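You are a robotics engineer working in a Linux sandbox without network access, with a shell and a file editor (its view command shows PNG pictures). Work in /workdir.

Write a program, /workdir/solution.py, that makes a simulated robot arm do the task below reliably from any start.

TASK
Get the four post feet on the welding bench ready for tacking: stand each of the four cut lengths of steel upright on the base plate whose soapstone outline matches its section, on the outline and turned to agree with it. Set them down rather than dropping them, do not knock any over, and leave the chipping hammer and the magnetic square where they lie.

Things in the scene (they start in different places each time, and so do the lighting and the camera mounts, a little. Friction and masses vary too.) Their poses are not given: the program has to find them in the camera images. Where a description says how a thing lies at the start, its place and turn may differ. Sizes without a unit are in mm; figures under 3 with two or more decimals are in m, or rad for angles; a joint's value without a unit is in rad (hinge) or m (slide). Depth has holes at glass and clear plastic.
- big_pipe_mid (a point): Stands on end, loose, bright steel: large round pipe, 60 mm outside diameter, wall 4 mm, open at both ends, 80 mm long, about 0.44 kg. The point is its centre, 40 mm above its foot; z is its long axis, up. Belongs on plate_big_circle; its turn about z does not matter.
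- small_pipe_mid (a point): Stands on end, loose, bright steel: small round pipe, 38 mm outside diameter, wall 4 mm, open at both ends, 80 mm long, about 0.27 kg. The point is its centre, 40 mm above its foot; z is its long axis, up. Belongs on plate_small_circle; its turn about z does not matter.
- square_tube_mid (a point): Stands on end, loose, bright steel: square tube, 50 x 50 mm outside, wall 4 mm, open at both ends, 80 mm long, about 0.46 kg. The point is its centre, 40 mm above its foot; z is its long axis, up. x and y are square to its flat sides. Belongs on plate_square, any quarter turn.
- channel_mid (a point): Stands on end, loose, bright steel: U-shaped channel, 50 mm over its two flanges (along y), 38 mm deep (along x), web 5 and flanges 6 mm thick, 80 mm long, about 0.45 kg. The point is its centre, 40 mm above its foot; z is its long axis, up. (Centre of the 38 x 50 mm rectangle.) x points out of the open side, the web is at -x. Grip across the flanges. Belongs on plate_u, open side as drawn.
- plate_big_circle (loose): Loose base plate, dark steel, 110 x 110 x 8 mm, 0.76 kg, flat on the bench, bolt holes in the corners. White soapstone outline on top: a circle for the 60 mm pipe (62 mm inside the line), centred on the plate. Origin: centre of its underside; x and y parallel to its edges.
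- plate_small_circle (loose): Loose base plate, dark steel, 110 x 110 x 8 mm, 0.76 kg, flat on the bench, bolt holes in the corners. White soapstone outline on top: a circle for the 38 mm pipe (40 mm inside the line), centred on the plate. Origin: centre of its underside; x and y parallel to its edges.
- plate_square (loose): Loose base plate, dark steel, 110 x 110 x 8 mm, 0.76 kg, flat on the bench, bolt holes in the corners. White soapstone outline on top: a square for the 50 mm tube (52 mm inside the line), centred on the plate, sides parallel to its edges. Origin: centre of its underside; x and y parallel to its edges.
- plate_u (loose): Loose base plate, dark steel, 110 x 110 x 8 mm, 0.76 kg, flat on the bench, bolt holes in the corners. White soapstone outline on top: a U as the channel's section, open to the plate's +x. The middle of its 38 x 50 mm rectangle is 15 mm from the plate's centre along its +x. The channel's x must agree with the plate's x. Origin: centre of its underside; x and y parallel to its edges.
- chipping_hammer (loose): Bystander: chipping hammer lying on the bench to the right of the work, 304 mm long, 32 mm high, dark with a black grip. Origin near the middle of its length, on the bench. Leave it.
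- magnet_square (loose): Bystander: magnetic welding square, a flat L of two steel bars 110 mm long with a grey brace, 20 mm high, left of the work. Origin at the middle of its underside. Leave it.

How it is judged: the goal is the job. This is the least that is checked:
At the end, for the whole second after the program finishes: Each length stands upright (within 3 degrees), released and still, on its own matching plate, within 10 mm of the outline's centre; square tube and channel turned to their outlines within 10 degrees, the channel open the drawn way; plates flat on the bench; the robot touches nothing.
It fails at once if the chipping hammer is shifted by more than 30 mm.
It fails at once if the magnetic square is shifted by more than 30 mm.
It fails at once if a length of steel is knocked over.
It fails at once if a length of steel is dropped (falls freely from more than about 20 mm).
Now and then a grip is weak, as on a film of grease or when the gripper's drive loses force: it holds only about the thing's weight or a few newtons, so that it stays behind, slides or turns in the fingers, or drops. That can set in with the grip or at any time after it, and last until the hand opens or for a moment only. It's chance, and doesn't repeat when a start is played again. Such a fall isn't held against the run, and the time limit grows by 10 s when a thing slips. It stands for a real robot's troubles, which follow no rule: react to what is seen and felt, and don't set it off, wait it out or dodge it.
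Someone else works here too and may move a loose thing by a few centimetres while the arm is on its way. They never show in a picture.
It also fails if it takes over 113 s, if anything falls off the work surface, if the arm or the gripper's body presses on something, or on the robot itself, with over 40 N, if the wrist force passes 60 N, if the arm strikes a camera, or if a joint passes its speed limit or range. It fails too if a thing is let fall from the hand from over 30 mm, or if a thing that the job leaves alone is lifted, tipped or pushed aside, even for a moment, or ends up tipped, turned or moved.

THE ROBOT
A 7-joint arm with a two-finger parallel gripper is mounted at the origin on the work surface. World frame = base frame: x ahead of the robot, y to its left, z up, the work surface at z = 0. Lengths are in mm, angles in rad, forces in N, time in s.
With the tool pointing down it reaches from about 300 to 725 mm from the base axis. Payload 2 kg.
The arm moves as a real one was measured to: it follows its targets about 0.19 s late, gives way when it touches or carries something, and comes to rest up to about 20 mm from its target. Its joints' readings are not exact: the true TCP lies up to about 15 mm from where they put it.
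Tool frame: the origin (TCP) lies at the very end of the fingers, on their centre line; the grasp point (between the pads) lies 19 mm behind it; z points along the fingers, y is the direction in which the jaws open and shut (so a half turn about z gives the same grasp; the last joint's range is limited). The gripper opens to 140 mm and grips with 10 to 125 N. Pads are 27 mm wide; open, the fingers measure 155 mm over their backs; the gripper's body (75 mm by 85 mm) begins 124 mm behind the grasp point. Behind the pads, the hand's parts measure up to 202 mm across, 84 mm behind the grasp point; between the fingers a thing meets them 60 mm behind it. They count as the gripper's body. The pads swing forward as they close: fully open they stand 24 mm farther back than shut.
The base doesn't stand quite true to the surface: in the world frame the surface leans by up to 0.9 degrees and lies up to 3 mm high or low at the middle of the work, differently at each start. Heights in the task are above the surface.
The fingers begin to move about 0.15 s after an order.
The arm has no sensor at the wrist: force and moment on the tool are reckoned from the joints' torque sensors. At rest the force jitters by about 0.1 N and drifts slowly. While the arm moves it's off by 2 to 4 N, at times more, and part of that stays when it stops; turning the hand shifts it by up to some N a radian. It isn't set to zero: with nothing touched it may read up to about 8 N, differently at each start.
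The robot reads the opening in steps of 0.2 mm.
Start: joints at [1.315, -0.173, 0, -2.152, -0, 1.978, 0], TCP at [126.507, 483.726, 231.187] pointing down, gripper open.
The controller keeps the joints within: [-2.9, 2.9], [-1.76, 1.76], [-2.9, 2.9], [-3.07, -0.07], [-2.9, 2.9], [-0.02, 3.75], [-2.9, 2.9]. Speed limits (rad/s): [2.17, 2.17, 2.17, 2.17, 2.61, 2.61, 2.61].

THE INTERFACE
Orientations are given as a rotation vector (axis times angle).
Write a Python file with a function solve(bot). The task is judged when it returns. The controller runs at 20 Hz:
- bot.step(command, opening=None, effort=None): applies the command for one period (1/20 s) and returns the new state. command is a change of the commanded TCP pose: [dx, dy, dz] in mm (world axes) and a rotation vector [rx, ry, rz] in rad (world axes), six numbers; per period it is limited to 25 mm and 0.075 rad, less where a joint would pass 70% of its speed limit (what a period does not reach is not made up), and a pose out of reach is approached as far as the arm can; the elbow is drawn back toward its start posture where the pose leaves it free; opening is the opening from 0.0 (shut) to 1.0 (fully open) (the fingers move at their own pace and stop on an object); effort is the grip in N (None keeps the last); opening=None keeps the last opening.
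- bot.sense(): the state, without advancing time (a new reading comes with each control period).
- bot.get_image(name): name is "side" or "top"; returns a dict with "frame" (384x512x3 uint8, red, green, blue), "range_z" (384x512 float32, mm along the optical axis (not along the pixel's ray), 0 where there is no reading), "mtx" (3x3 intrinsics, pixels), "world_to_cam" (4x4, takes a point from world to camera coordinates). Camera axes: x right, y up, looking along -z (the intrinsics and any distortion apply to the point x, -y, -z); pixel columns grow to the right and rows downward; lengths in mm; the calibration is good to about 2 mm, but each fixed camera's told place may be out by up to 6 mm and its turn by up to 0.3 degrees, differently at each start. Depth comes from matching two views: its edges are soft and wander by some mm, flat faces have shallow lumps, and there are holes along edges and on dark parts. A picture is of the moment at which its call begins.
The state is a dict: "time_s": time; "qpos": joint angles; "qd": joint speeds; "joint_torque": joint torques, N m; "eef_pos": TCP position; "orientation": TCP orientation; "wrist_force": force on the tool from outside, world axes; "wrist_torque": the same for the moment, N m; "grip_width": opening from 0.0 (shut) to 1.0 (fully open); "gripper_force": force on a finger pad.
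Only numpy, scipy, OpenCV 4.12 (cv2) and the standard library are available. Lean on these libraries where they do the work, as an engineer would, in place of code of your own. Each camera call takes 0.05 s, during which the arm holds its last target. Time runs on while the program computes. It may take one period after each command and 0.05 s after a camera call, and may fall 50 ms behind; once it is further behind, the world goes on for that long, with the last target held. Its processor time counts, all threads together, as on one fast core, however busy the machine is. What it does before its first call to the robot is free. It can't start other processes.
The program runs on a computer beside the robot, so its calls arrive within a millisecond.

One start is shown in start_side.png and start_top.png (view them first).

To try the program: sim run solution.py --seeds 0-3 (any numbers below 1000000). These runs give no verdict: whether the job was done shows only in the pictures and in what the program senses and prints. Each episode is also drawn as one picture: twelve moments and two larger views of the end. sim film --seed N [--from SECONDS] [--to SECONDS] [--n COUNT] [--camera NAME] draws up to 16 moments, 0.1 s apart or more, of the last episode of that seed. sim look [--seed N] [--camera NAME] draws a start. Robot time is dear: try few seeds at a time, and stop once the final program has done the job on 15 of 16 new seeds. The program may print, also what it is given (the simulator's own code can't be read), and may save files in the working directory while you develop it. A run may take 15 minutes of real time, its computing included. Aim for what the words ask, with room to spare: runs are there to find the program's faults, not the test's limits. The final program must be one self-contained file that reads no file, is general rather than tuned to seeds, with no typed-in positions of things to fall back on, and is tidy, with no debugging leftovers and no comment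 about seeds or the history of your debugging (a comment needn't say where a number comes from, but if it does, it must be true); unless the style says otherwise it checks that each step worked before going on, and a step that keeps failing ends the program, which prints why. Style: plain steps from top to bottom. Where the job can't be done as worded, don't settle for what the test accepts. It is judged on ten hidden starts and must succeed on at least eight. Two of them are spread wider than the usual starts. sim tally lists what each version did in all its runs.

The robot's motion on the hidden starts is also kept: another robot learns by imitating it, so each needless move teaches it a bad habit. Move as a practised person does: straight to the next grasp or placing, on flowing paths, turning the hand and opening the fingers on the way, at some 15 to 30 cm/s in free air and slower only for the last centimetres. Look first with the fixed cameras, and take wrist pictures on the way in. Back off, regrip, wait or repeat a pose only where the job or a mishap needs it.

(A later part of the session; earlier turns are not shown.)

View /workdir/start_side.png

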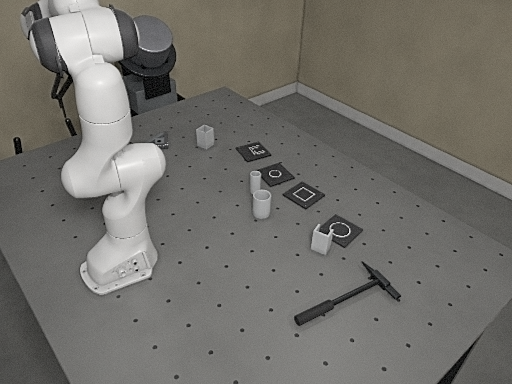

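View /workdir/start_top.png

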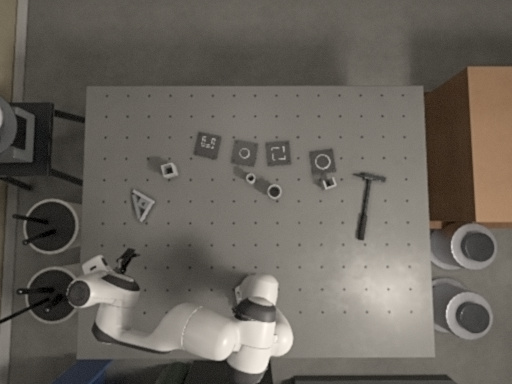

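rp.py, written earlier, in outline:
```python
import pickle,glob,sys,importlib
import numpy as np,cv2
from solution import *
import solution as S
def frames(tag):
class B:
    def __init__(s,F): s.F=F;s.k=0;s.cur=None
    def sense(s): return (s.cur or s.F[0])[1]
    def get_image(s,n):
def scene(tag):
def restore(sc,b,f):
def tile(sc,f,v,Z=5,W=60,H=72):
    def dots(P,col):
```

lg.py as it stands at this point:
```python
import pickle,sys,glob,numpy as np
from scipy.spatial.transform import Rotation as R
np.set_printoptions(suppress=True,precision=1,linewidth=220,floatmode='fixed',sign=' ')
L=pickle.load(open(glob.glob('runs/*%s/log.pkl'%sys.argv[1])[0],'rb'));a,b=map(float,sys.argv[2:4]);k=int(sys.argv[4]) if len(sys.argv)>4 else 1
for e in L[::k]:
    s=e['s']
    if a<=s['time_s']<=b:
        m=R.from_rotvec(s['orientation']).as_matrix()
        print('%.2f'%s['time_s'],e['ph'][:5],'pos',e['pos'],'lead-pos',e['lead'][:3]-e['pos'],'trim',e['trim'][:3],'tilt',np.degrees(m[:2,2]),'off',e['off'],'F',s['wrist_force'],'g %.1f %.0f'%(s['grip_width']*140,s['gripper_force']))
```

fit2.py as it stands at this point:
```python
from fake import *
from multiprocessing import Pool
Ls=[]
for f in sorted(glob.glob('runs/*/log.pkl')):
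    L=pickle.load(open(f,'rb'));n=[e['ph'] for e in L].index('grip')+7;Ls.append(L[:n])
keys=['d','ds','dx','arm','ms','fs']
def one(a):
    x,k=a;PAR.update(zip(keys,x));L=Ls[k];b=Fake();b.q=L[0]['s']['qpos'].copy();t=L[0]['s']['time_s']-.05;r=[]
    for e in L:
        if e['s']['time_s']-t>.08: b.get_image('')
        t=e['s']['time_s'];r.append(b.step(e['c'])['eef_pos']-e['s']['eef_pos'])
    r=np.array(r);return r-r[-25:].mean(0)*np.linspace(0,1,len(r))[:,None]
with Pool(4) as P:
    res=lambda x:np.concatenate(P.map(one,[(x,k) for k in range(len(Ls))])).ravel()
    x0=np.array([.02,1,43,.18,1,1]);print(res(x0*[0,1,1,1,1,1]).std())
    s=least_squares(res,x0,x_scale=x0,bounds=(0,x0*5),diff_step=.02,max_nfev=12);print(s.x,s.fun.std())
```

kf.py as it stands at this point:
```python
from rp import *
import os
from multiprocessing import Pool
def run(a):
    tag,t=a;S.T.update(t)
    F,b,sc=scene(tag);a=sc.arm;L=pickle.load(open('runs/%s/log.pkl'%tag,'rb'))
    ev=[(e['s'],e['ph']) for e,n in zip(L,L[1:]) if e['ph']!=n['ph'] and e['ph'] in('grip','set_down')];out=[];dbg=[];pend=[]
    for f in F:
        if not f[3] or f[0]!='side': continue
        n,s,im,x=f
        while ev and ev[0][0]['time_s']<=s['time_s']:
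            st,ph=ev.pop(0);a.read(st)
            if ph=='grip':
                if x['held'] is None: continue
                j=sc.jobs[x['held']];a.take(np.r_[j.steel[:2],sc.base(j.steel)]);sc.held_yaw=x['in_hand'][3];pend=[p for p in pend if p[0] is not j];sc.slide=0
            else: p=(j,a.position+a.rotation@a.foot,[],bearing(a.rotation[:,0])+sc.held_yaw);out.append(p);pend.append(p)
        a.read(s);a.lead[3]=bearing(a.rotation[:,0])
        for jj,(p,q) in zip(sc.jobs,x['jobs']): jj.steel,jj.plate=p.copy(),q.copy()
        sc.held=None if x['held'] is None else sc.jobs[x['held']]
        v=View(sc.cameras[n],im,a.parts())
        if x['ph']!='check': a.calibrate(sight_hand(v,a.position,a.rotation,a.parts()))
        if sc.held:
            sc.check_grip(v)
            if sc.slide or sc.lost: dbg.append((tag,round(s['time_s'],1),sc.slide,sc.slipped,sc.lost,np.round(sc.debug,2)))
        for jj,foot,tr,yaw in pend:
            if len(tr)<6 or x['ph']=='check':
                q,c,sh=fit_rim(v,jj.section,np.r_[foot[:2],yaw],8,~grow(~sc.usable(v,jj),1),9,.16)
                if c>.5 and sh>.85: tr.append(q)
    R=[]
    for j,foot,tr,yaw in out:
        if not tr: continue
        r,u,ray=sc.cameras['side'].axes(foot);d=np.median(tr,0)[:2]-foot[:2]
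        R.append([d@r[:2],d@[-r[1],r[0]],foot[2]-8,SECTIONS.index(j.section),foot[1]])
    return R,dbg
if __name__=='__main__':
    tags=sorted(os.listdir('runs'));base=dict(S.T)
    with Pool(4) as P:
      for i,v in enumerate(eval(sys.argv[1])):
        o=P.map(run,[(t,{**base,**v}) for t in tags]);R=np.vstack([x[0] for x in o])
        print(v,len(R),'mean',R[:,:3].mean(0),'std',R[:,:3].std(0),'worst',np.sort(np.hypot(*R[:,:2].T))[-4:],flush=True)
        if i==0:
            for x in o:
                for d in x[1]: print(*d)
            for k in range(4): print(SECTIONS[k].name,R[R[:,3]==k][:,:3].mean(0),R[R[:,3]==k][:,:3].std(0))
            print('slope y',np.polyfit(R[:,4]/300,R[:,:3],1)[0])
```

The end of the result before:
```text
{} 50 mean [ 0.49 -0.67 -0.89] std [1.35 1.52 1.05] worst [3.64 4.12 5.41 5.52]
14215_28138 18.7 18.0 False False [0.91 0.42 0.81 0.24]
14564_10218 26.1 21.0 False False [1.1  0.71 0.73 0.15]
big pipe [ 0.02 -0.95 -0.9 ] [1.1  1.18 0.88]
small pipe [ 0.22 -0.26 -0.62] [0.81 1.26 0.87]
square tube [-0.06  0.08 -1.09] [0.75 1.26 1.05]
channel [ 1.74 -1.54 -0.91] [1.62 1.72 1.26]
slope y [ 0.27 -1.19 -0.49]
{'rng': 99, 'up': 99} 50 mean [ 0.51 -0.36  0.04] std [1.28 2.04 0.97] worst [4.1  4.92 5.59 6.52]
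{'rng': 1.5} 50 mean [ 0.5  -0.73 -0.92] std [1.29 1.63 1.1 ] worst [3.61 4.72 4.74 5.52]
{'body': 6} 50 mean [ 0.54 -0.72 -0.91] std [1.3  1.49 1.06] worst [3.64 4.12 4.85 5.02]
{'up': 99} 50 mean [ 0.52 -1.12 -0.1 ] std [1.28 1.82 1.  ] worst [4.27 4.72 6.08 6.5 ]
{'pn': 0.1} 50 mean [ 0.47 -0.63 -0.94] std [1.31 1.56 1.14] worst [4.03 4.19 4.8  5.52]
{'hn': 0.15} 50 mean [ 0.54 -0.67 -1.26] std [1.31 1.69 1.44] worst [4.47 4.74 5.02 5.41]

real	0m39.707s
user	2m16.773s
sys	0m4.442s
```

```bash
cd /workdir; sed -i 's/if sc.slide or sc.lost:/if sc.slide or sc.lost or sc.debug[0]<.84:/' kf.py; OMP_NUM_THREADS=1 python3 kf.py "[dict(bias=2.7,body=4.5,lat=4),dict(bias=2.7,body=4.5),dict(bias=2.7,body=4.5,lat=99),dict(bias=2.7,body=4.5,up=3,rng=2),dict(bias=2.7,body=4.5,hn=.003,pn=.005),dict(bias=2.7,body=4.5,cy=.3,lat=3),dict(bias=2.7,body=4.5,low=4),dict(bias=2.7,body=4.5,q=np.r_[[.006]*4,.02,.012,.005])]"
python3 - <<'E'
import pickle,glob,numpy as np
for f in sorted(glob.glob('runs/*/log.pkl')):
    L=pickle.load(open(f,'rb'))
    print(f,[(round(e['s']['time_s'],2),e['ph'][:4],round(e['s']['gripper_force']),round(e['s']['grip_width']*140,1)) for e in L if e['ph'] in('lift','carry','set_down') and e['s']['gripper_force']<76])
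E
```

```text
{'bias': 2.7, 'body': 4.5, 'lat': 4} 50 mean [ 0.32 -0.01 -0.52] std [1.63 1.46 1.05] worst [3.61 4.5  4.61 5.32]
14193_28131 5.8 0.0 False False [0.78 0.05 1.   0.04]
14215_28138 18.7 16.5 False False [0.91 0.42 0.84 0.24]
14571_9719 24.5 0.0 False False [0.81 0.24 1.   0.23]
big pipe [-0.11 -0.13 -0.45] [1.06 1.08 0.84]
small pipe [-0.24  0.52 -0.13] [1.08 1.24 0.87]
square tube [-0.19  0.54 -0.89] [1.39 1.27 1.07]
channel [ 1.76 -0.94 -0.57] [1.84 1.61 1.19]
slope y [ 0.45 -1.22 -0.54]
{'bias': 2.7, 'body': 4.5} 50 mean [ 0.52  0.03 -0.48] std [1.35 1.54 1.07] worst [3.81 4.03 4.61 5.  ]
{'bias': 2.7, 'body': 4.5, 'lat': 99} 50 mean [-0.01 -0.14 -0.58] std [2.32 1.6  1.05] worst [4.95 5.   5.7  5.85]
{'bias': 2.7, 'body': 4.5, 'up': 3, 'rng': 2} 50 mean [ 0.49 -0.05 -0.29] std [1.32 1.68 0.99] worst [4.07 4.27 4.61 5.02]
{'bias': 2.7, 'body': 4.5, 'hn': 0.003, 'pn': 0.005} 50 mean [ 0.47  0.   -0.43] std [1.35 1.5  0.99] worst [3.54 3.61 4.5  5.  ]
{'bias': 2.7, 'body': 4.5, 'cy': 0.3, 'lat': 3} 50 mean [ 0.26 -0.05 -0.51] std [1.62 1.45 1.03] worst [3.61 4.24 4.5  5.15]
{'bias': 2.7, 'body': 4.5, 'low': 4} 50 mean [ 0.53  0.11 -0.57] std [1.28 1.54 1.13] worst [3.54 3.81 4.5  5.  ]
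{'bias': 2.7, 'body': 4.5, 'q': array([0.01, 0.01, 0.01, 0.01, 0.02, 0.01, 0.01])} 50 mean [ 0.46  0.09 -0.47] std [1.36 1.55 1.03] worst [4.03 4.07 4.5  5.  ]
runs/14193_28131/log.pkl []
runs/14195_28137/log.pkl []
runs/14213_28136/log.pkl [(15.98, 'lift', 42, 49.3)]
runs/14215_28138/log.pkl [(18.53, 'lift', 74, 48.8), (18.58, 'lift', 70, 48.8), (18.63, 'lift', 66, 48.6), (18.68, 'lift', 60, 48.6), (18.73, 'lift', 55, 48.6)]
runs/14430_23585/log.pkl [(21.53, 'lift', 76, 34.8), (21.58, 'lift', 76, 34.8), (21.63, 'lift', 76, 34.8), (21.68, 'lift', 76, 34.8), (21.73, 'lift', 76, 34.8), (21.78, 'lift', 76, 34.8), (21.83, 'lift', 76, 34.8), (21.88, 'lift', 76, 34.8), (21.93, 'lift', 76, 34.8), (21.98, 'lift', 76, 34.8), (22.03, 'lift', 76, 34.8), (22.13, 'carr', 76, 34.8), (22.18, 'carr', 76, 34.8), (22.23, 'carr', 76, 34.8), (22.33, 'carr', 75, 34.8), (22.38, 'carr', 75, 34.8), (22.43, 'carr', 75, 34.8), (22.53, 'carr', 75, 34.8), (22.58, 'carr', 75, 34.8), (22.63, 'carr', 75, 34.8), (22.73, 'carr', 72, 35.0), (22.78, 'carr', 72, 35.0), (22.83, 'carr', 72, 35.0), (22.93, 'carr', 72, 35.0), (22.98, 'carr', 72, 35.0), (23.03, 'carr', 72, 35.0), (23.13, 'carr', 72, 35.0), (23.18, 'carr', 72, 35.0), (23.23, 'carr', 72, 35.0), (23.33, 'carr', 72, 35.0), (23.38, 'carr', 72, 35.0), (23.43, 'carr', 72, 35.0), (23.53, 'carr', 72, 35.0), (23.58, 'carr', 72, 35.0), (23.63, 'carr', 72, 35.0), (23.73, 'carr', 72, 35.0), (23.78, 'carr', 72, 35.0), (23.83, 'carr', 72, 35.0), (23.93, 'set_', 72, 35.0), (23.98, 'set_', 72, 35.0), (24.03, 'set_', 72, 35.0), (24.13, 'set_', 72, 35.0), (24.18, 'set_', 72, 35.0), (24.23, 'set_', 72, 35.0), (24.33, 'set_', 72, 35.0), (24.38, 'set_', 72, 35.0), (24.43, 'set_', 72, 35.0), (24.53, 'set_', 72, 35.0), (24.58, 'set_', 72, 35.0), (24.63, 'set_', 72, 35.0), (24.68, 'set_', 72, 35.0), (24.73, 'set_', 72, 35.0), (24.78, 'set_', 72, 35.0), (24.83, 'set_', 72, 35.0), (24.88, 'set_', 71, 35.0), (24.93, 'set_', 71, 35.0), (24.98, 'set_', 71, 35.0)]
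runs/14435_23592/log.pkl []
runs/14438_23587/log.pkl []
runs/14445_23589/log.pkl []
runs/14564_10218/log.pkl []
runs/14570_10883/log.pkl []
runs/14571_9719/log.pkl []
runs/14598_12629/log.pkl []
```

```bash
cd /workdir; cat > yaw.py <<'E'
from rp import *
import os
for tag in sorted(os.listdir('runs')):
    F,b,sc=scene(tag);a=sc.arm;L=pickle.load(open('runs/%s/log.pkl'%tag,'rb'))
    for e,n in zip(L,L[1:]):
        if e['ph']==n['ph'] or e['ph'] not in('set_down','grip'): continue
        t=e['s']['time_s'];x=[f for f in F if f[3] and f[3]['held'] is not None and abs(f[1]['time_s']-t)<1.3]
        if not x: continue
        x=x[-1][3];k=x['held']
        if k<2: continue
        a.unknowns=np.r_[x['err'],0,0,0][:13];a.read(e['s']);hy=bearing(a.rotation[:,0]);d=lambda v:round(float(np.degrees(wrap(v,np.pi/2))),1)
        if e['ph']=='grip': print(tag,k,'grip: steel-hand',d(x['jobs'][k][0][2]-hy),'gap %.1f'%(140*e['s']['grip_width']),end=' ');continue
        later=[f[3]['jobs'][k] for f in F if f[3] and t+1.5<f[1]['time_s']<t+6]
        print('| hand-plate',d(hy-x['jobs'][k][1][2]),'steel-hand',d(np.median([j[0][2] for j in later])-hy),'plate drift',d(np.median([j[1][2] for j in later])-x['jobs'][k][1][2]),'q7 %.1f'%e['s']['qpos'][6])
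E
python3 yaw.py; python3 lg.py 12629 4.2 6.6 2
```

```text
14193_28131 3 grip: steel-hand 0.4 gap 48.6 | hand-plate 0.8 steel-hand 1.8 plate drift -0.0 q7 0.0
14193_28131 2 grip: steel-hand -0.1 gap 48.4 | hand-plate 0.0 steel-hand 0.7 plate drift 0.8 q7 -0.3
14195_28137 3 grip: steel-hand -0.2 gap 48.4 | hand-plate -0.2 steel-hand 3.1 plate drift 0.0 q7 0.6
14195_28137 2 grip: steel-hand 0.1 gap 48.4 | hand-plate -0.1 steel-hand 0.8 plate drift -0.3 q7 -0.6
14213_28136 3 grip: steel-hand -0.1 gap 48.8 | hand-plate 0.1 steel-hand 1.4 plate drift 0.3 q7 -0.5
14213_28136 2 grip: steel-hand 0.2 gap 48.6 | hand-plate -0.2 steel-hand -1.4 plate drift 0.0 q7 0.0
14215_28138 3 grip: steel-hand 0.3 gap 48.6 | hand-plate 0.2 steel-hand -3.2 plate drift 0.3 q7 -0.5
14215_28138 2 grip: steel-hand 0.1 gap 49.0 14215_28138 2 grip: steel-hand -0.1 gap 48.8 | hand-plate 0.2 steel-hand -0.6 plate drift -0.0 q7 -0.2
14430_23585 3 grip: steel-hand -0.2 gap 48.6 | hand-plate 0.0 steel-hand -30.5 plate drift 0.0 q7 0.2
14430_23585 2 grip: steel-hand 0.1 gap 48.6 | hand-plate -0.2 steel-hand -0.0 plate drift 0.3 q7 -0.2
14435_23592 2 grip: steel-hand -0.0 gap 49.5 | hand-plate 0.2 steel-hand -2.9 plate drift 0.8 q7 -0.2
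14435_23592 3 grip: steel-hand 0.0 gap 48.8 14435_23592 3 grip: steel-hand 0.4 gap 49.3 | hand-plate -0.1 steel-hand -4.6 plate drift -0.7 q7 0.6
14438_23587 3 grip: steel-hand -0.2 gap 48.4 | hand-plate -0.4 steel-hand 1.7 plate drift -0.3 q7 0.2
14438_23587 2 grip: steel-hand -0.2 gap 48.6 | hand-plate 0.0 steel-hand 0.0 plate drift -0.2 q7 -1.5
14445_23589 3 grip: steel-hand 0.1 gap 48.8 | hand-plate 0.1 steel-hand 0.8 plate drift 1.4 q7 0.9
14445_23589 2 grip: steel-hand 0.1 gap 48.6 | hand-plate 0.1 steel-hand -1.4 plate drift -0.1 q7 -0.2
14445_23589 3 grip: steel-hand 0.1 gap 48.6 | hand-plate -0.0 steel-hand 1.4 plate drift -0.2 q7 0.9
14564_10218 2 grip: steel-hand -0.5 gap 48.6 | hand-plate -0.2 steel-hand 3.2 plate drift -0.5 q7 -0.8
14564_10218 3 grip: steel-hand -0.4 gap 48.6 | hand-plate -0.4 steel-hand 2.9 plate drift 0.2 q7 -0.6
14570_10883 2 grip: steel-hand -0.0 gap 48.6 | hand-plate 0.2 steel-hand 0.8 plate drift 0.0 q7 -1.7
14570_10883 3 grip: steel-hand -0.2 gap 48.6 | hand-plate -0.2 steel-hand 1.6 plate drift 0.3 q7 0.7
14570_10883 3 grip: steel-hand 0.5 gap 48.6 | hand-plate -0.1 steel-hand -0.2 plate drift -0.2 q7 0.7
14570_10883 2 grip: steel-hand 0.2 gap 48.6 | hand-plate 0.2 steel-hand 0.0 plate drift 0.1 q7 -0.1
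14571_9719 3 grip: steel-hand -0.1 gap 48.8 | hand-plate 0.3 steel-hand -1.5 plate drift 0.2 q7 0.4
14571_9719 2 grip: steel-hand -0.0 gap 48.4 | hand-plate 0.1 steel-hand 0.0 plate drift 0.0 q7 -1.4
14598_12629 2 grip: steel-hand 0.2 gap 48.6 | hand-plate -0.4 steel-hand -0.7 plate drift 0.2 q7 0.4
14598_12629 3 grip: steel-hand -0.0 gap 48.4 | hand-plate -0.1 steel-hand -0.0 plate drift -1.2 q7 0.9
4.22 strad pos [ 331.6 -352.5  120.5] lead-pos [  7.9 -37.4 -36.0] trim [-0.7 -1.3 -0.7] tilt [ 0.7 -0.6] off [  1.7  13.2   3.0] F [-3.6  2.3 -0.4] g 70.1 0
4.37 strad pos [ 338.3 -380.0  109.5] lead-pos [  0.8  -9.9 -47.5] trim [-0.7 -2.0 -0.7] tilt [ 0.6 -1.4] off [  2.4  13.5   3.7] F [-3.0 -0.2 -1.4] g 70.1 0
4.52 strad pos [ 341.5 -386.9   88.9] lead-pos [ -2.6  -3.5 -47.8] trim [-0.7 -2.4 -0.6] tilt [ 0.6 -1.3] off [  2.9  13.2   3.4] F [-2.8  1.7 -2.9] g 70.1 0
4.62 strad pos [ 342.5 -385.8   75.7] lead-pos [ -3.6  -4.6 -41.1] trim [-0.8 -2.6 -0.6] tilt [ 0.7 -0.9] off [  2.9  13.0   3.4] F [-3.1  1.7 -1.2] g 70.1 0
4.77 strad pos [ 340.6 -385.3   53.7] lead-pos [ -1.9  -5.4 -21.8] trim [-1.0 -2.9 -0.5] tilt [ 0.8 -0.7] off [  3.0  12.5   3.2] F [-2.7  2.6 -2.8] g 70.1 0
4.92 strad pos [ 336.2 -385.8   38.5] lead-pos [ 2.5 -4.8 -7.9] trim [-1.0 -3.2 -0.5] tilt [ 0.1 -0.7] off [  2.9  12.0   3.4] F [-3.1  2.7 -3.0] g 70.1 0
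5.02 strad pos [ 334.8 -384.3   33.7] lead-pos [ 3.9 -6.4 -3.4] trim [-0.8 -3.6 -0.5] tilt [-0.3 -0.6] off [  2.8  12.0   3.4] F [-3.2  2.4 -3.2] g 70.1 0
5.17 strad pos [ 335.8 -383.3   32.2] lead-pos [ 2.9 -7.4 -2.2] trim [-0.5 -4.1 -0.5] tilt [-0.3 -0.6] off [  3.2  12.4   2.7] F [-3.2  2.1 -2.4] g 70.1 0
5.32 strad pos [ 336.9 -383.8   31.5] lead-pos [ 1.7 -6.9 -1.5] trim [-0.3 -4.6 -0.6] tilt [-0.2 -0.7] off [  3.6  12.9   1.8] F [-3.4  2.3 -2.6] g 70.1 0
5.42 strad pos [ 336.8 -384.3   31.4] lead-pos [ 1.9 -6.4 -1.4] trim [-0.2 -5.1 -0.7] tilt [-0.2 -0.8] off [  3.6  12.9   1.8] F [-3.4  2.3 -2.4] g 70.1 0
5.57 strad pos [ 336.7 -384.8   31.2] lead-pos [ 2.0 -5.9 -1.2] trim [-0.0 -5.5 -0.8] tilt [-0.2 -0.9] off [  3.7  12.9   1.7] F [-3.5  2.3 -2.6] g 70.1 0
5.72 strad pos [ 337.0 -385.0   31.2] lead-pos [ 1.9 -5.2 -1.2] trim [ 0.1 -5.9 -0.9] tilt [-0.2 -1.0] off [  3.7  13.1   1.6] F [-3.3  2.1 -2.6] g 70.1 0
5.82 strad pos [ 337.2 -385.2   31.3] lead-pos [ 1.7 -5.0 -1.3] trim [ 0.2 -6.3 -1.0] tilt [-0.1 -1.0] off [  3.7  13.1   1.6] F [-3.2  2.1 -2.5] g 70.1 0
5.97 strad pos [ 337.3 -385.6   31.4] lead-pos [ 1.3 -4.1 -1.4] trim [ 0.3 -6.6 -1.1] tilt [-0.1 -1.1] off [  3.6  13.0   1.7] F [-3.0  1.9 -2.4] g 70.1 0
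6.12 strad pos [ 337.5 -385.9   31.6] lead-pos [ 1.1 -3.5 -1.6] trim [ 0.4 -7.0 -1.2] tilt [-0.1 -1.1] off [  3.6  13.0   1.7] F [-3.3  2.0 -2.4] g 70.1 0
6.22 strad pos [ 337.7 -386.1   31.6] lead-pos [ 1.0 -3.3 -1.6] trim [ 0.5 -7.3 -1.3] tilt [-0.0 -1.2] off [  3.6  13.0   1.7] F [-3.3  2.0 -2.3] g 70.1 0
6.37 strad pos [ 337.9 -386.4   31.7] lead-pos [ 0.8 -2.8 -1.7] trim [ 0.6 -7.5 -1.4] tilt [-0.0 -1.2] off [  3.6  13.0   1.7] F [-3.4  2.1 -2.2] g 70.1 0
6.47 grip pos [ 338.0 -386.5   31.7] lead-pos [ 0.6 -2.7 -1.7] trim [ 0.6 -7.7 -1.5] tilt [ 0.0 -1.2] off [  3.6  13.0   1.7] F [-3.4  2.1 -2.2] g 70.1 0
6.57 grip pos [ 338.2 -386.7   31.8] lead-pos [ 0.5 -2.5 -1.8] trim [ 0.7 -8.0 -1.6] tilt [ 0.0 -1.3] off [  3.6  13.0   1.7] F [-3.5  2.2 -2.2] g 64.4 0
```

```bash
cd /workdir && cat -n solution.py | sed -n 1,520p
```

```bash
cd /workdir && cat -n solution.py | sed -n '521,$p' | head -420
```

```bash
cd /workdir && cat -n solution.py | sed -n '941,$p'; cat dev.py rp.py ed.py
```

```text
     1	"""Stand four cut lengths of steel on the base plates marked for them.
     2	
     3	Everything is measured in the bench frame: the world as the side camera sees it, levelled so that
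     4	the bench is z = 0. The side camera also watches the hand, so the errors of its mount and of the
     5	arm's joint readings cancel. Units are mm, rad, N and s.
     6	"""
     7	import itertools
     8	from collections import deque
     9	from dataclasses import dataclass
    10	
    11	import cv2
    12	import numpy as np
    13	from scipy.linalg import block_diag
    14	from scipy.optimize import linear_sum_assignment
    15	from scipy.spatial import ConvexHull
    16	from scipy.spatial.transform import Rotation
    17	
    18	cv2.setNumThreads(1)
    19	
    20	LENGTH = 80.0
    21	PLATE_HALF, PLATE_TOP = 55.0, 8.0
    22	REACH = (270.0, 820.0)          # ring about the base in which things are looked for
    23	
    24	PERIOD = 0.05
    25	FULL_GAP = 140.0
    26	GRIP_FORCE = 80.0
    27	GRIP_HEIGHT = 30.0              # TCP above the foot of the length it holds
    28	HOVER = 122.0                   # TCP height at which the empty hand clears every length
    29	CARRY_LOW, CARRY_HIGH = 24.0, 112.0     # foot height when carrying between, or over, the others
    30	TRAVEL_SPEED, CARRY_SPEED, RISE_SPEED = 260.0, 200.0, 190.0
    31	NEAR_SPEED, LIFT_SPEED, TOUCH_SPEED = 150.0, 60.0, 28.0
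    32	TURN_RATE = 1.0
    33	TRIES = 4
    34	
    35	
    36	T = dict(q=np.r_[[0.01] * 4, 0.025, 0.015, 0.005], pn=0.02, hn=0.02, cy=1.5, body=3, lat=1.5, up=2, rng=2.5, bias=1.5, low=2, bb=0)
    37	
    38	
    39	class Failure(Exception):
    40	    """The job cannot go on; the message says why."""
    41	
    42	
    43	class Mishap(Exception):
    44	    """A step went wrong and may be tried again."""
    45	
    46	
    47	def turn(yaw):
    48	    """Matrix of a turn about z."""
    49	    c, s = np.cos(yaw), np.sin(yaw)
    50	    return np.array([[c, -s, 0], [s, c, 0], [0, 0, 1]])
    51	
    52	
    53	def wrap(angle, period=2 * np.pi):
    54	    return (angle + period / 2) % period - period / 2
    55	
    56	
    57	def apart(a, b):
    58	    """Horizontal distance."""
    59	    return np.hypot(a[..., 0] - b[..., 0], a[..., 1] - b[..., 1])
    60	
    61	
    62	def bearing(vector):
    63	    return np.arctan2(vector[1], vector[0])
    64	
    65	
    66	def grid(*axes):
    67	    """All combinations of the values on the axes, one to a row."""
    68	    return np.stack(np.meshgrid(*axes, indexing="ij"), -1).reshape(-1, len(axes))
    69	
    70	
    71	def spread(span, step):
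    72	    """Evenly spaced values from -span to span."""
    73	    return np.arange(-round(span / step), round(span / step) + 1) * step
    74	
    75	
    76	def at_height(points, z):
    77	    return np.c_[points[:, :2], np.broadcast_to(z, len(points))]
    78	
    79	
    80	def blur(image, sigma):
    81	    return cv2.GaussianBlur(image.astype(np.float32), (0, 0), sigma)
    82	
    83	
    84	def grow(mask, pixels):
    85	    return cv2.dilate(mask.astype(np.uint8), np.ones((2 * pixels + 1,) * 2)) > 0
    86	
    87	
    88	def slopes(image):
    89	    smooth = blur(image, 0.6)
    90	    return cv2.merge([cv2.Sobel(smooth, -1, 1, 0, scale=1 / 8), cv2.Sobel(smooth, -1, 0, 1, scale=1 / 8)])
    91	
    92	
    93	def sample(image, pixels):
    94	    """Interpolated values at a 2-d array of pixels."""
    95	    return cv2.remap(image, pixels.astype(np.float32), None, cv2.INTER_LINEAR)
    96	
    97	
    98	def crop(image, corner, size):
    99	    """Window of an image; zero where it passes the border."""
   100	    shift = np.float32([[1, 0, -corner[0]], [0, 1, -corner[1]]])
   101	    return cv2.warpAffine(image, shift, (int(size[0]), int(size[1])), flags=cv2.INTER_NEAREST)
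   102	
   103	
   104	def peak(score):
   105	    """Value and sub-pixel (column, row) of the maximum of a score map."""
   106	    _, best, _, (col, row) = cv2.minMaxLoc(score)
   107	    place = []
   108	    for line, i in ((score[row], col), (score[:, col], row)):
   109	        bend = 2 * line[i] - line[i - 1] - line[i + 1] if 0 < i < len(line) - 1 else 0
   110	        place.append(i + ((line[i + 1] - line[i - 1]) / (2 * bend) if bend > 0 else 0))
   111	    return best, np.array(place)
   112	
   113	
   114	# ---------------------------------------------------------------- the things
   115	
   116	def trace(corners, step):
   117	    """Points along a polyline, about step apart, and its direction at each."""
   118	    points, directions = [], []
   119	    for a, b in itertools.pairwise(np.array(corners, float)):
   120	        count = max(1, round(apart(a, b) / step))
   121	        points += [a + (b - a) * (i + 0.5) / count for i in range(count)]
   122	        directions += [(b - a) / apart(a, b)] * count
   123	    return np.array(points), np.array(directions)
   124	
   125	
   126	def circle(radius, sides):
   127	    angles = np.linspace(0, 2 * np.pi, sides + 1)
   128	    return radius * np.c_[np.cos(angles), np.sin(angles)]
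   129	
   130	
   131	def square(half):
   132	    return half * np.array([(1, 1), (-1, 1), (-1, -1), (1, -1), (1, 1)])
   133	
   134	
   135	class Section:
   136	    """Shape of one length of steel, given by its wall's centre line, and the outline drawn for it."""
   137	
   138	    def __init__(self, name, weight, width, period, line, wall, chalk, outline_x=0.0, balance_x=0.0):
   139	        self.name = name
   140	        self.weight = weight
   141	        self.width = width              # across the jaws
   142	        self.period = period            # turn after which it looks the same, 0 if round
   143	        self.outline_x = outline_x      # outline's centre along the plate's x
   144	        self.balance_x = balance_x      # centre of mass along its own x
   145	        self.chalk = trace(chalk, 0.5)[0] + [outline_x, 0]
   146	        rim, along = trace(line, 4)
   147	        self.rim, self.rim_along = at_height(rim, LENGTH), at_height(along, 0)
   148	        middle, along = trace(line, 1.8)
   149	        faces = np.vstack([middle + side * (wall - 1) / 2 * along[:, ::-1] * [1, -1] for side in (-1, 1)])
   150	        self.surface = np.vstack([at_height(faces, z) for z in np.linspace(0, LENGTH, 33)])
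   151	        self.hull = cv2.convexHull(faces.astype(np.float32))[:, 0]
   152	        self.radius = np.hypot(*faces.T).max()
   153	
   154	    def yaws(self, step):
   155	        """The different ways it can be turned."""
   156	        return np.arange(0, self.period, step) if self.period else np.zeros(1)
   157	
   158	
   159	SECTIONS = [
   160	    Section("big pipe", 4.3, 60, 0, circle(28, 40), 4, circle(32.5, 40)),
   161	    Section("small pipe", 2.6, 38, 0, circle(17, 24), 4, circle(21.5, 24)),
   162	    Section("square tube", 4.5, 50, np.pi / 2, square(23), 4, square(27.5)),
   163	    Section("channel", 4.4, 50, 2 * np.pi, [(19, 22), (-16.5, 22), (-16.5, -22), (19, -22)], 5.5,
   164	            [(21, 27), (-21, 27), (-21, -27), (21, -27), (21, -17), (-12, -17), (-12, 17), (21, 17), (21, 27)],
   165	            outline_x=15.0, balance_x=-4.8),
   166	]
   167	
   168	
   169	@dataclass(eq=False)
   170	class Job:
   171	    """One length and its plate. Their poses are (x, y, yaw)."""
   172	    section: Section
   173	    steel: np.ndarray
   174	    plate: np.ndarray
   175	    tries: int = 0
   176	    seen: bool = True       # whether the length has been seen standing since it was last touched
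   177	
   178	    @property
   179	    def outline(self):
   180	        return self.plate + turn(self.plate[2]) @ [self.section.outline_x, 0, 0]
   181	
   182	    @property
   183	    def errors(self):
   184	        """Distance and turn between the length and its outline."""
   185	        period = self.section.period
   186	        return apart(self.steel, self.outline), abs(wrap(self.steel[2] - self.plate[2], period)) if period else 0.0
   187	
   188	    @property
   189	    def done(self):
   190	        distance, angle = self.errors
   191	        return distance < 6 and angle < np.radians(6)
   192	
   193	
   194	# ---------------------------------------------------------------- the cameras
   195	
   196	def in_reach(points):
   197	    radius = np.hypot(points[..., 0], points[..., 1])
   198	    return (radius > REACH[0]) & (radius < REACH[1]) & (points[..., 0] > 0.4 * radius)
   199	
   200	
   201	class Camera:
   202	    """A fixed camera, placed in the bench frame by the plane it sees."""
   203	
   204	    def __init__(self, image):
   205	        self.matrix = image["mtx"] @ np.diag([1, -1, -1])
   206	        self.told = np.linalg.inv(image["world_to_cam"])
   207	        rows, cols = np.indices(image["range_z"].shape)
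   208	        self.pixels = np.dstack([cols, rows, np.ones_like(rows)])
   209	        self.to_bench = np.eye(4)
   210	        self.move(np.eye(3), np.zeros(3))
   211	        points = (self.eye + self.rays * image["range_z"][..., None])[::3, ::3].reshape(-1, 3)
   212	        points = points[in_reach(points) & (abs(points[:, 2]) < 40)]
   213	        terms, plane = at_height(points, 1), np.array([0, 0, np.median(points[:, 2])])
   214	        for band in (20, 10, 6, 5, 5):
   215	            on = abs(points[:, 2] - terms @ plane) < band
   216	            plane = np.linalg.lstsq(terms[on], points[on, 2], rcond=None)[0]
   217	        self.move(Rotation.from_rotvec([-plane[1], plane[0], 0]).as_matrix(), [0, 0, -plane[2]])
   218	
   219	    def move(self, rotation, shift):
   220	        """Correct the camera's pose by a rigid motion."""
   221	        self.to_bench = np.r_[np.c_[rotation, shift], [[0, 0, 0, 1]]] @ self.to_bench
   222	        pose = self.to_bench @ self.told
   223	        self.eye = pose[:3, 3]
   224	        self.lens = self.matrix @ pose[:3, :3].T
   225	        self.unlens = np.linalg.inv(self.lens)
   226	        self.rays = (self.pixels @ self.unlens.T).astype(np.float32)
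   227	
   228	    def project(self, points):
   229	        seen = (points - self.eye) @ self.lens.T
   230	        return seen[..., :2] / seen[..., 2:]
   231	
   232	    def depth(self, point):
   233	        return (point - self.eye) @ self.lens[2]
   234	
   235	    def point(self, pixel, depth=None, height=None):
   236	        """Bench point on a pixel's ray, at the given depth or height."""
   237	        ray = self.unlens @ [*pixel, 1]
   238	        return self.eye + ray * (depth if height is None else (height - self.eye[2]) / ray[2])
   239	
   240	    def axes(self, point):
   241	        """Unit vectors to the right, up and away, as the camera sees a point."""
   242	        ray = (point - self.eye) / np.linalg.norm(point - self.eye)
   243	        right = np.cross(ray, [0, 0, 1]) / np.hypot(*ray[:2])
   244	        return right, np.cross(right, ray), ray
   245	
   246	    def directions(self, points, along):
   247	        """Unit pixel vectors along, and to the outer side of, lines through the points."""
   248	        along = self.project(points + along) - self.project(points)
   249	        along /= np.linalg.norm(along, axis=1, keepdims=True)
   250	        return along, along[:, ::-1] * [-1, 1]
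   251	
   252	    def cover(self, shapes):
   253	        """Mask of the pixels that convex shapes cover."""
   254	        mask = np.zeros(self.rays.shape[:2], np.uint8)
   255	        for shape in shapes:
   256	            cv2.fillConvexPoly(mask, cv2.convexHull(np.int32(self.project(shape).round())), 1)
   257	        return mask > 0
   258	
   259	
   260	class View:
   261	    """One picture: log brightness, its slopes, and the height above the bench at each pixel."""
   262	
   263	    def __init__(self, camera, image, hand=()):
   264	        self.camera = camera
   265	        self.depth = image["range_z"]
   266	        self.valid = self.depth > 0
   267	        self.height = (np.float32(camera.eye[2]) + camera.rays[..., 2] * self.depth) * self.valid
   268	        self.light = np.log(cv2.cvtColor(image["frame"], cv2.COLOR_RGB2GRAY).astype(np.float32) + 15)
   269	        self.slope = slopes(self.light)
   270	        self.hand = camera.cover(hand)
   271	        self.robot = grow(self.hand, 1) | grow(self.height > CARRY_HIGH + LENGTH + 25, 3)
   272	        self.flat = np.float32(~(grow(self.height > 24, 2) | self.robot))
   273	
   274	
   275	# ---------------------------------------------------------------- seeing the lengths
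   276	
   277	def draw_heights(camera, points):
   278	    """Height picture that the camera would give of the surface points, and its corner pixel."""
   279	    pixels = camera.project(points)
   280	    corner = np.floor([pixels[:, 0].min(), pixels[:, 1].min()]).astype(int) - 3
   281	    cell = ((pixels - corner + 0.5) * 2).astype(int)
   282	    cols, rows = cell[:, 0].max() // 2 + 4, cell[:, 1].max() // 2 + 4
   283	    fine = np.zeros(4 * rows * cols)
   284	    np.maximum.at(fine, cell[:, 1] * 2 * cols + cell[:, 0], points[:, 2])
   285	    fine = cv2.morphologyEx(fine.reshape(2 * rows, -1), cv2.MORPH_CLOSE, np.ones((3, 3)))
   286	    return blur(cv2.resize(fine, (cols, rows), interpolation=cv2.INTER_AREA), 0.7), corner
   287	
   288	
   289	@dataclass
   290	class Match:
   291	    gain: float         # squared height that the model explains
   292	    quality: float      # the same as a share of what it should explain: 1 at best, -1 on bare bench
   293	    share: float        # how much of the model is in view
   294	    shift: np.ndarray   # horizontal move of the model to the best place
   295	
   296	
   297	def match_heights(view, points, span, usable):
   298	    """Slide a model's heights over the seen ones, up to span each way."""
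   299	    camera, middle = view.camera, points.mean(0) + [0, 0, 20]
   300	    radius = int(np.ceil(span * camera.matrix[0, 0] / camera.depth(middle)))
   301	    model, corner = draw_heights(camera, points)
   302	    window = corner - radius, np.array(model.shape[::-1]) + 2 * radius
   303	    weight = np.float32(crop(np.uint8(usable & view.valid), *window))
   304	    seen = cv2.matchTemplate(crop(view.height, *window) * weight, model, cv2.TM_CCORR)
   305	    expected = cv2.matchTemplate(weight, model ** 2, cv2.TM_CCORR)
   306	    gain, place = peak(2 * seen - expected)
   307	    expected = expected[round(place[1]), round(place[0])]
   308	    shift = camera.point(camera.project(middle) + place - radius, height=middle[2]) - middle
   309	    return Match(gain, gain / (expected + 1), expected / (model ** 2).sum(), shift)
   310	
   311	
   312	def stand(points, pose, base):
   313	    """A length's points when it stands at pose with its foot at height base."""
   314	    return points @ turn(pose[2]).T + [pose[0], pose[1], base]
   315	
   316	
   317	def rim_scores(view, section, pose, base, shifts, usable):
   318	    """For each shift of a length: the evidence for its bright top rim, and the share of it in view."""
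   319	    rim = stand(section.rim, pose, base)
   320	    _, across = view.camera.directions(rim, section.rim_along @ turn(pose[2]).T)
   321	    pixels = view.camera.project(rim + shifts[:, None])
   322	    inner, on, outer = (sample(view.light, pixels + side * across) for side in (-1.4, 0, 1.4))
   323	    ridge, weight = on - (inner + outer) / 4 - np.maximum(inner, outer) / 2, sample(usable, pixels)
   324	    return (weight * ridge / (abs(ridge) + 0.12)).mean(1), weight.mean(1)
   325	
   326	
   327	def fit_rim(view, section, pose, base, usable, span=6.0, yaw_span=0.32):
   328	    """Refine a length's pose on its rim. Also returns the rim's contrast and its share in view."""
   329	    usable = np.float32(usable)
   330	    for span, step, yaws in ((span, 1.5, spread(yaw_span, 0.08)), (1.5, 0.5, spread(0.05, 0.025))):
   331	        shifts = at_height(grid(spread(span, step), spread(span, step)), 0)
   332	        fits = []
   333	        for yaw in yaws if section.period else [0]:
   334	            score, share = rim_scores(view, section, pose + [0, 0, yaw], base, shifts, usable)
   335	            i = score.argmax()
   336	            fits.append((score[i], share[i], pose + shifts[i] + [0, 0, yaw]))
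   337	        score, share, pose = max(fits, key=lambda fit: fit[0])
   338	    return pose, score / (share + 1e-3), share
   339	
   340	
   341	def find_tall(top, usable):
   342	    """Points of each thing that stands higher than the bystanders."""
   343	    points = top.camera.eye + top.camera.rays * top.depth[..., None]
   344	    tall = (blur(top.height, 0.7) > 35) & in_reach(points) & top.valid & usable
   345	    count, labels = cv2.connectedComponents(np.uint8(grow(tall, 2)))
   346	    blobs = [points[tall & (labels == i)] for i in range(1, count)]
   347	    return [blob for blob in blobs if len(blob) >= 4]
   348	
   349	
   350	def search_steel(top, section, place, base, usable):
   351	    """Best standing pose of the section near a place, whatever its turn, and the height match."""
   352	    fits = [(match_heights(top, stand(section.surface, [*place[:2], yaw], base), 35, usable), yaw)
   353	            for yaw in section.yaws(0.3)]
   354	    match, yaw = max(fits, key=lambda fit: fit[0].gain)
   355	    return np.r_[place[:2] + match.shift[:2], yaw], match
   356	
   357	
   358	def find_steel(top, side):
   359	    """Poses of the four lengths, in the order of SECTIONS."""
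   360	    usable = ~grow(top.height > LENGTH + 30, 3)
   361	    points = np.vstack(find_tall(top, usable) + [np.empty((0, 3))])
   362	    poses, scores = [], []
   363	    while len(points) >= 4 and len(poses) < 7:
   364	        fits = [search_steel(top, section, points[points[:, 2].argmax()], 0, usable) for section in SECTIONS]
   365	        best_pose, best = max(fits, key=lambda fit: fit[1].gain)
   366	        seed = points[points[:, 2].argmax()]
   367	        points = points[(apart(points, best_pose) > 48) & (apart(points, seed) > 10)]
   368	        if best.quality < 0.15 or any(apart(best_pose, other[0]) < 35 for other in poses):
   369	            continue
   370	        poses.append([])
   371	        scores.append([])
   372	        for section, (pose, match) in zip(SECTIONS, fits):
   373	            pose, above, _ = fit_rim(top, section, pose, 0, usable)
   374	            _, beside, share = fit_rim(side, section, pose, 0, ~side.robot, 4.5, 0.08)
   375	            poses[-1].append(pose)
   376	            scores[-1].append(above + beside * share + 0.7 * max(match.gain / best.gain, 0))
   377	    if len(poses) < len(SECTIONS):
   378	        raise Failure(f"only {len(poses)} standing lengths of steel are in view")
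   379	    _, chosen = linear_sum_assignment(np.transpose(scores), maximize=True)
   380	    return [poses[blob][kind] for kind, blob in enumerate(chosen)]
   381	
   382	
   383	# ---------------------------------------------------------------- seeing the plates
   384	
   385	EDGE_POINTS, EDGE_ALONG = (at_height(part, 0) for part in trace(square(PLATE_HALF), 7))
   386	
   387	
   388	def edge_scores(view, pose, shifts):
   389	    """For a plate at pose plus each shift: the evidence on its edges, and the share of them in view."""
   390	    points, along = stand(EDGE_POINTS, pose, 0), EDGE_ALONG @ turn(pose[2]).T
   391	    facing = np.cross(view.camera.eye - points, along)[:, 2] > 0
   392	    points = at_height(points, np.where(facing, 0, PLATE_TOP))
   393	    along, across = np.float32(view.camera.directions(points, along))
   394	    pixels = view.camera.project(points + shifts[:, None])
   395	    slope, clear = sample(view.slope, pixels), sample(view.flat, pixels)
   396	    step = slope[..., 0] * across[:, 0] + slope[..., 1] * across[:, 1]
   397	    stray = slope[..., 0] * along[:, 0] + slope[..., 1] * along[:, 1]
   398	    step = np.maximum(step, -0.4 * step) - 0.5 * abs(stray)     # glare can make a plate the brighter
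   399	    return (clear * step / (abs(step) + 0.06)).mean(1), clear.mean(1)
   400	
   401	
   402	def search_plate(view, pose, span, step, yaws):
   403	    """Best plate pose on a grid about pose, with its evidence and the share of it in view."""
   404	    shifts = at_height(grid(spread(span, step), spread(span, step)), 0)
   405	    fits = []
   406	    for yaw in yaws:
   407	        score, clear = edge_scores(view, pose + [0, 0, yaw], shifts)
   408	        i = score.argmax()
   409	        fits.append((pose + shifts[i] + [0, 0, yaw], score[i], clear[i]))
   410	    return max(fits, key=lambda fit: fit[1])
   411	
   412	
   413	def refine_plate(view, pose):
   414	    pose = search_plate(view, pose, 4, 2, spread(0.06, 0.03))[0]
   415	    return search_plate(view, pose, 1.2, 0.6, spread(0.01, 0.01))
   416	
   417	
   418	def chalk_scores(view, pose):
   419	    """Correlation of a plate's face with each outline, at each quarter turn of the plate."""
   420	    cells = spread(44, 2)
   421	    face = stand(at_height(grid(cells, cells), 0), pose, PLATE_TOP)
   422	    pixels = view.camera.project(face).reshape(len(cells), -1, 2)
   423	    light, clear = sample(view.light, pixels), sample(view.flat, pixels)
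   424	    light = (light - blur(light * clear, 6) / (blur(clear, 6) + 1e-3)) * clear
   425	    scores = np.zeros((len(SECTIONS), 4))
   426	    for i, section in enumerate(SECTIONS):
   427	        drawn = blur(np.histogram2d(*section.chalk.T, bins=len(cells), range=[[-45, 45]] * 2)[0], 1.1)
   428	        drawn -= blur(drawn, 6)
   429	        scores[i] = [(light * np.rot90(drawn, k)).sum() / np.linalg.norm(drawn) for k in range(4)]
   430	    return scores / (np.linalg.norm(light) + 1)
   431	
   432	
   433	def find_plates(top, side):
   434	    """Poses of the four plates as the top and as the side camera see them, in the order of SECTIONS."""
   435	    cell = 5
   436	    xs, ys = np.arange(0, REACH[1], cell), spread(REACH[1], cell)
   437	    ground = grid(xs, ys, [PLATE_TOP]).reshape(len(xs), len(ys), 3)
   438	    pixels = top.camera.project(ground)
   439	    light, height = sample(top.light, pixels), sample(top.height, pixels)
   440	    dark = cv2.medianBlur(np.uint8(40 * light), 51) / 40 - light
   441	    likely = np.clip(dark / 0.2, 0, 1) + np.clip(height, -12, 12) / PLATE_TOP
   442	    likely = blur(likely * sample(top.flat, pixels) * (height > -15), 6) * in_reach(ground)
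   443	    above, beside, evidence = [], [], []
   444	    for _ in range(7):
   445	        row, col = np.unravel_index(likely.argmax(), likely.shape)
   446	        cv2.circle(likely, (int(col), int(row)), 80 // cell, 0, cv2.FILLED)
   447	        pose = search_plate(top, ground[row, col] * [1, 1, 0], 24, 4, spread(0.8, 0.1))[0]
   448	        pose, score, _ = refine_plate(top, pose)
   449	        if all(apart(pose, other) > 90 for other in above):
   450	            side_pose, side_score, _ = refine_plate(side, search_plate(side, pose, 27, 3, [0])[0])
   451	            above.append(pose)
   452	            beside.append(side_pose)
   453	            evidence.append((score, side_score))
   454	    above, beside, evidence = np.array(above), np.array(beside), np.array(evidence)
   455	    chalk = np.array([chalk_scores(top, a) + chalk_scores(side, b) for a, b in zip(above, beside)])
   456	    scores = chalk.max(2).T + evidence.sum(1)
   457	    kinds, chosen = linear_sum_assignment(scores, maximize=True)
   458	    if len(chosen) < len(SECTIONS) or scores[kinds, chosen].min() < 0.9:
   459	        raise Failure("cannot make out all four base plates")
   460	    quarters = np.outer(chalk[chosen, kinds].argmax(1), [0, 0, np.pi / 2])
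   461	    return above[chosen] + quarters, beside[chosen] + quarters, evidence[chosen, 1]
   462	
   463	
   464	def align(above, beside, weights):
   465	    """Rigid motion that takes the top camera's poses onto the side camera's."""
   466	    moves = (beside - above)[:, :2]
   467	    typical = moves[np.argmin([weights @ apart(moves, move) for move in moves])]
   468	    weights = np.maximum(weights, 0.01) ** 2 / (1 + (apart(moves, typical) / 7) ** 4)
   469	    a, b = above[:, :2] @ [1, 1j], beside[:, :2] @ [1, 1j]
   470	    mean_a, mean_b = np.average(a, weights=weights), np.average(b, weights=weights)
   471	    yaw = np.angle(weights @ ((b - mean_b) * np.conj(a - mean_a)) + 1000 * weights.sum())
   472	    shift = mean_b - mean_a * np.exp(1j * yaw)
   473	    return turn(yaw), np.array([shift.real, shift.imag, 0])
   474	
   475	
   476	# ---------------------------------------------------------------- seeing the hand
   477	
   478	def link(a, b, thick, wide):
   479	    """Corners of a bar from a to b in the tool's y-z plane."""
   480	    a, b = np.array(a), np.array(b)
   481	    side = (b - a)[::-1] * [-1, 1] * thick / (2 * apart(a, b))
   482	    return np.array([[x, *p] for x in (-wide / 2, wide / 2) for p in (a - side, a + side, b - side, b + side)])
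   483	
   484	
   485	HAND_BODY = np.vstack([at_height(circle(37.5, 16), z) for z in (-200, -245)])
   486	HAND_PALM = np.array([[x, side * y, z] for x in (-14, 14) for side in (-1, 1)
   487	                      for y, z in ((26, -200), (39, -177), (20, -146))])
   488	
   489	
   490	def hand_parts(gap):
   491	    """The hand as convex parts in the tool frame; the sizes are fitted to pictures of it."""
   492	    sin = (gap / 2 - 3.7) / 100
   493	    cos = np.sqrt(1 - sin ** 2)
   494	    root, outward, pad = np.array([12.7, -168.5]), np.array([15.9, -5.5]), gap / 2 + 3.75
   495	    knee = root + [100 * sin, 100 * cos]
   496	    elbow = root + outward + [19.2 * sin + 23 * cos, 19.2 * cos - 23 * sin]
   497	    finger = [link((pad, knee[1] + 7), (pad, knee[1] + 68.5), 7.5, 27),
   498	              link(root, knee, 7, 30.5),
   499	              link(elbow, knee + outward, 9, 23),
   500	              link(knee + [-4, 2], knee + outward + [2, -4], 6, 27),
   501	              link(knee + [-1, 0], knee + [-2, 35], 9.5, 18)]
   502	    return [HAND_BODY, HAND_PALM] + finger + [part * [1, -1, 1] for part in finger]
   503	
   504	
   505	def match_silhouette(view, edges, corner, radius):
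   506	    """Pixel shift that lays a silhouette's edges on the dark hand, or None if they fit nowhere."""
   507	    seen = crop(view.slope, corner - radius, np.array(edges.shape[1::-1]) + 2 * radius)
   508	    seen /= np.linalg.norm(seen, axis=2, keepdims=True) + 0.1
   509	    score, place = peak(cv2.matchTemplate(seen, edges, cv2.TM_CCORR))
   510	    good = score > 0.25 * np.linalg.norm(edges, axis=2).sum() and abs(place - radius).max() < radius
   511	    return place - radius if good else None
   512	
   513	
   514	def depth_error(view, shapes):
   515	    """How much farther than convex shapes the picture's depth lies, or None if too little is seen."""
   516	    camera = view.camera
   517	    rows, cols = np.nonzero(~grow(~camera.cover(shapes), 2) & ~grow(camera.cover([shapes[0][17:]]), 3))
   518	    rays, nearest = camera.rays[rows, cols], np.full(len(rows), np.inf)
   519	    for shape in shapes:
   520	        faces = ConvexHull(shape).equations
```

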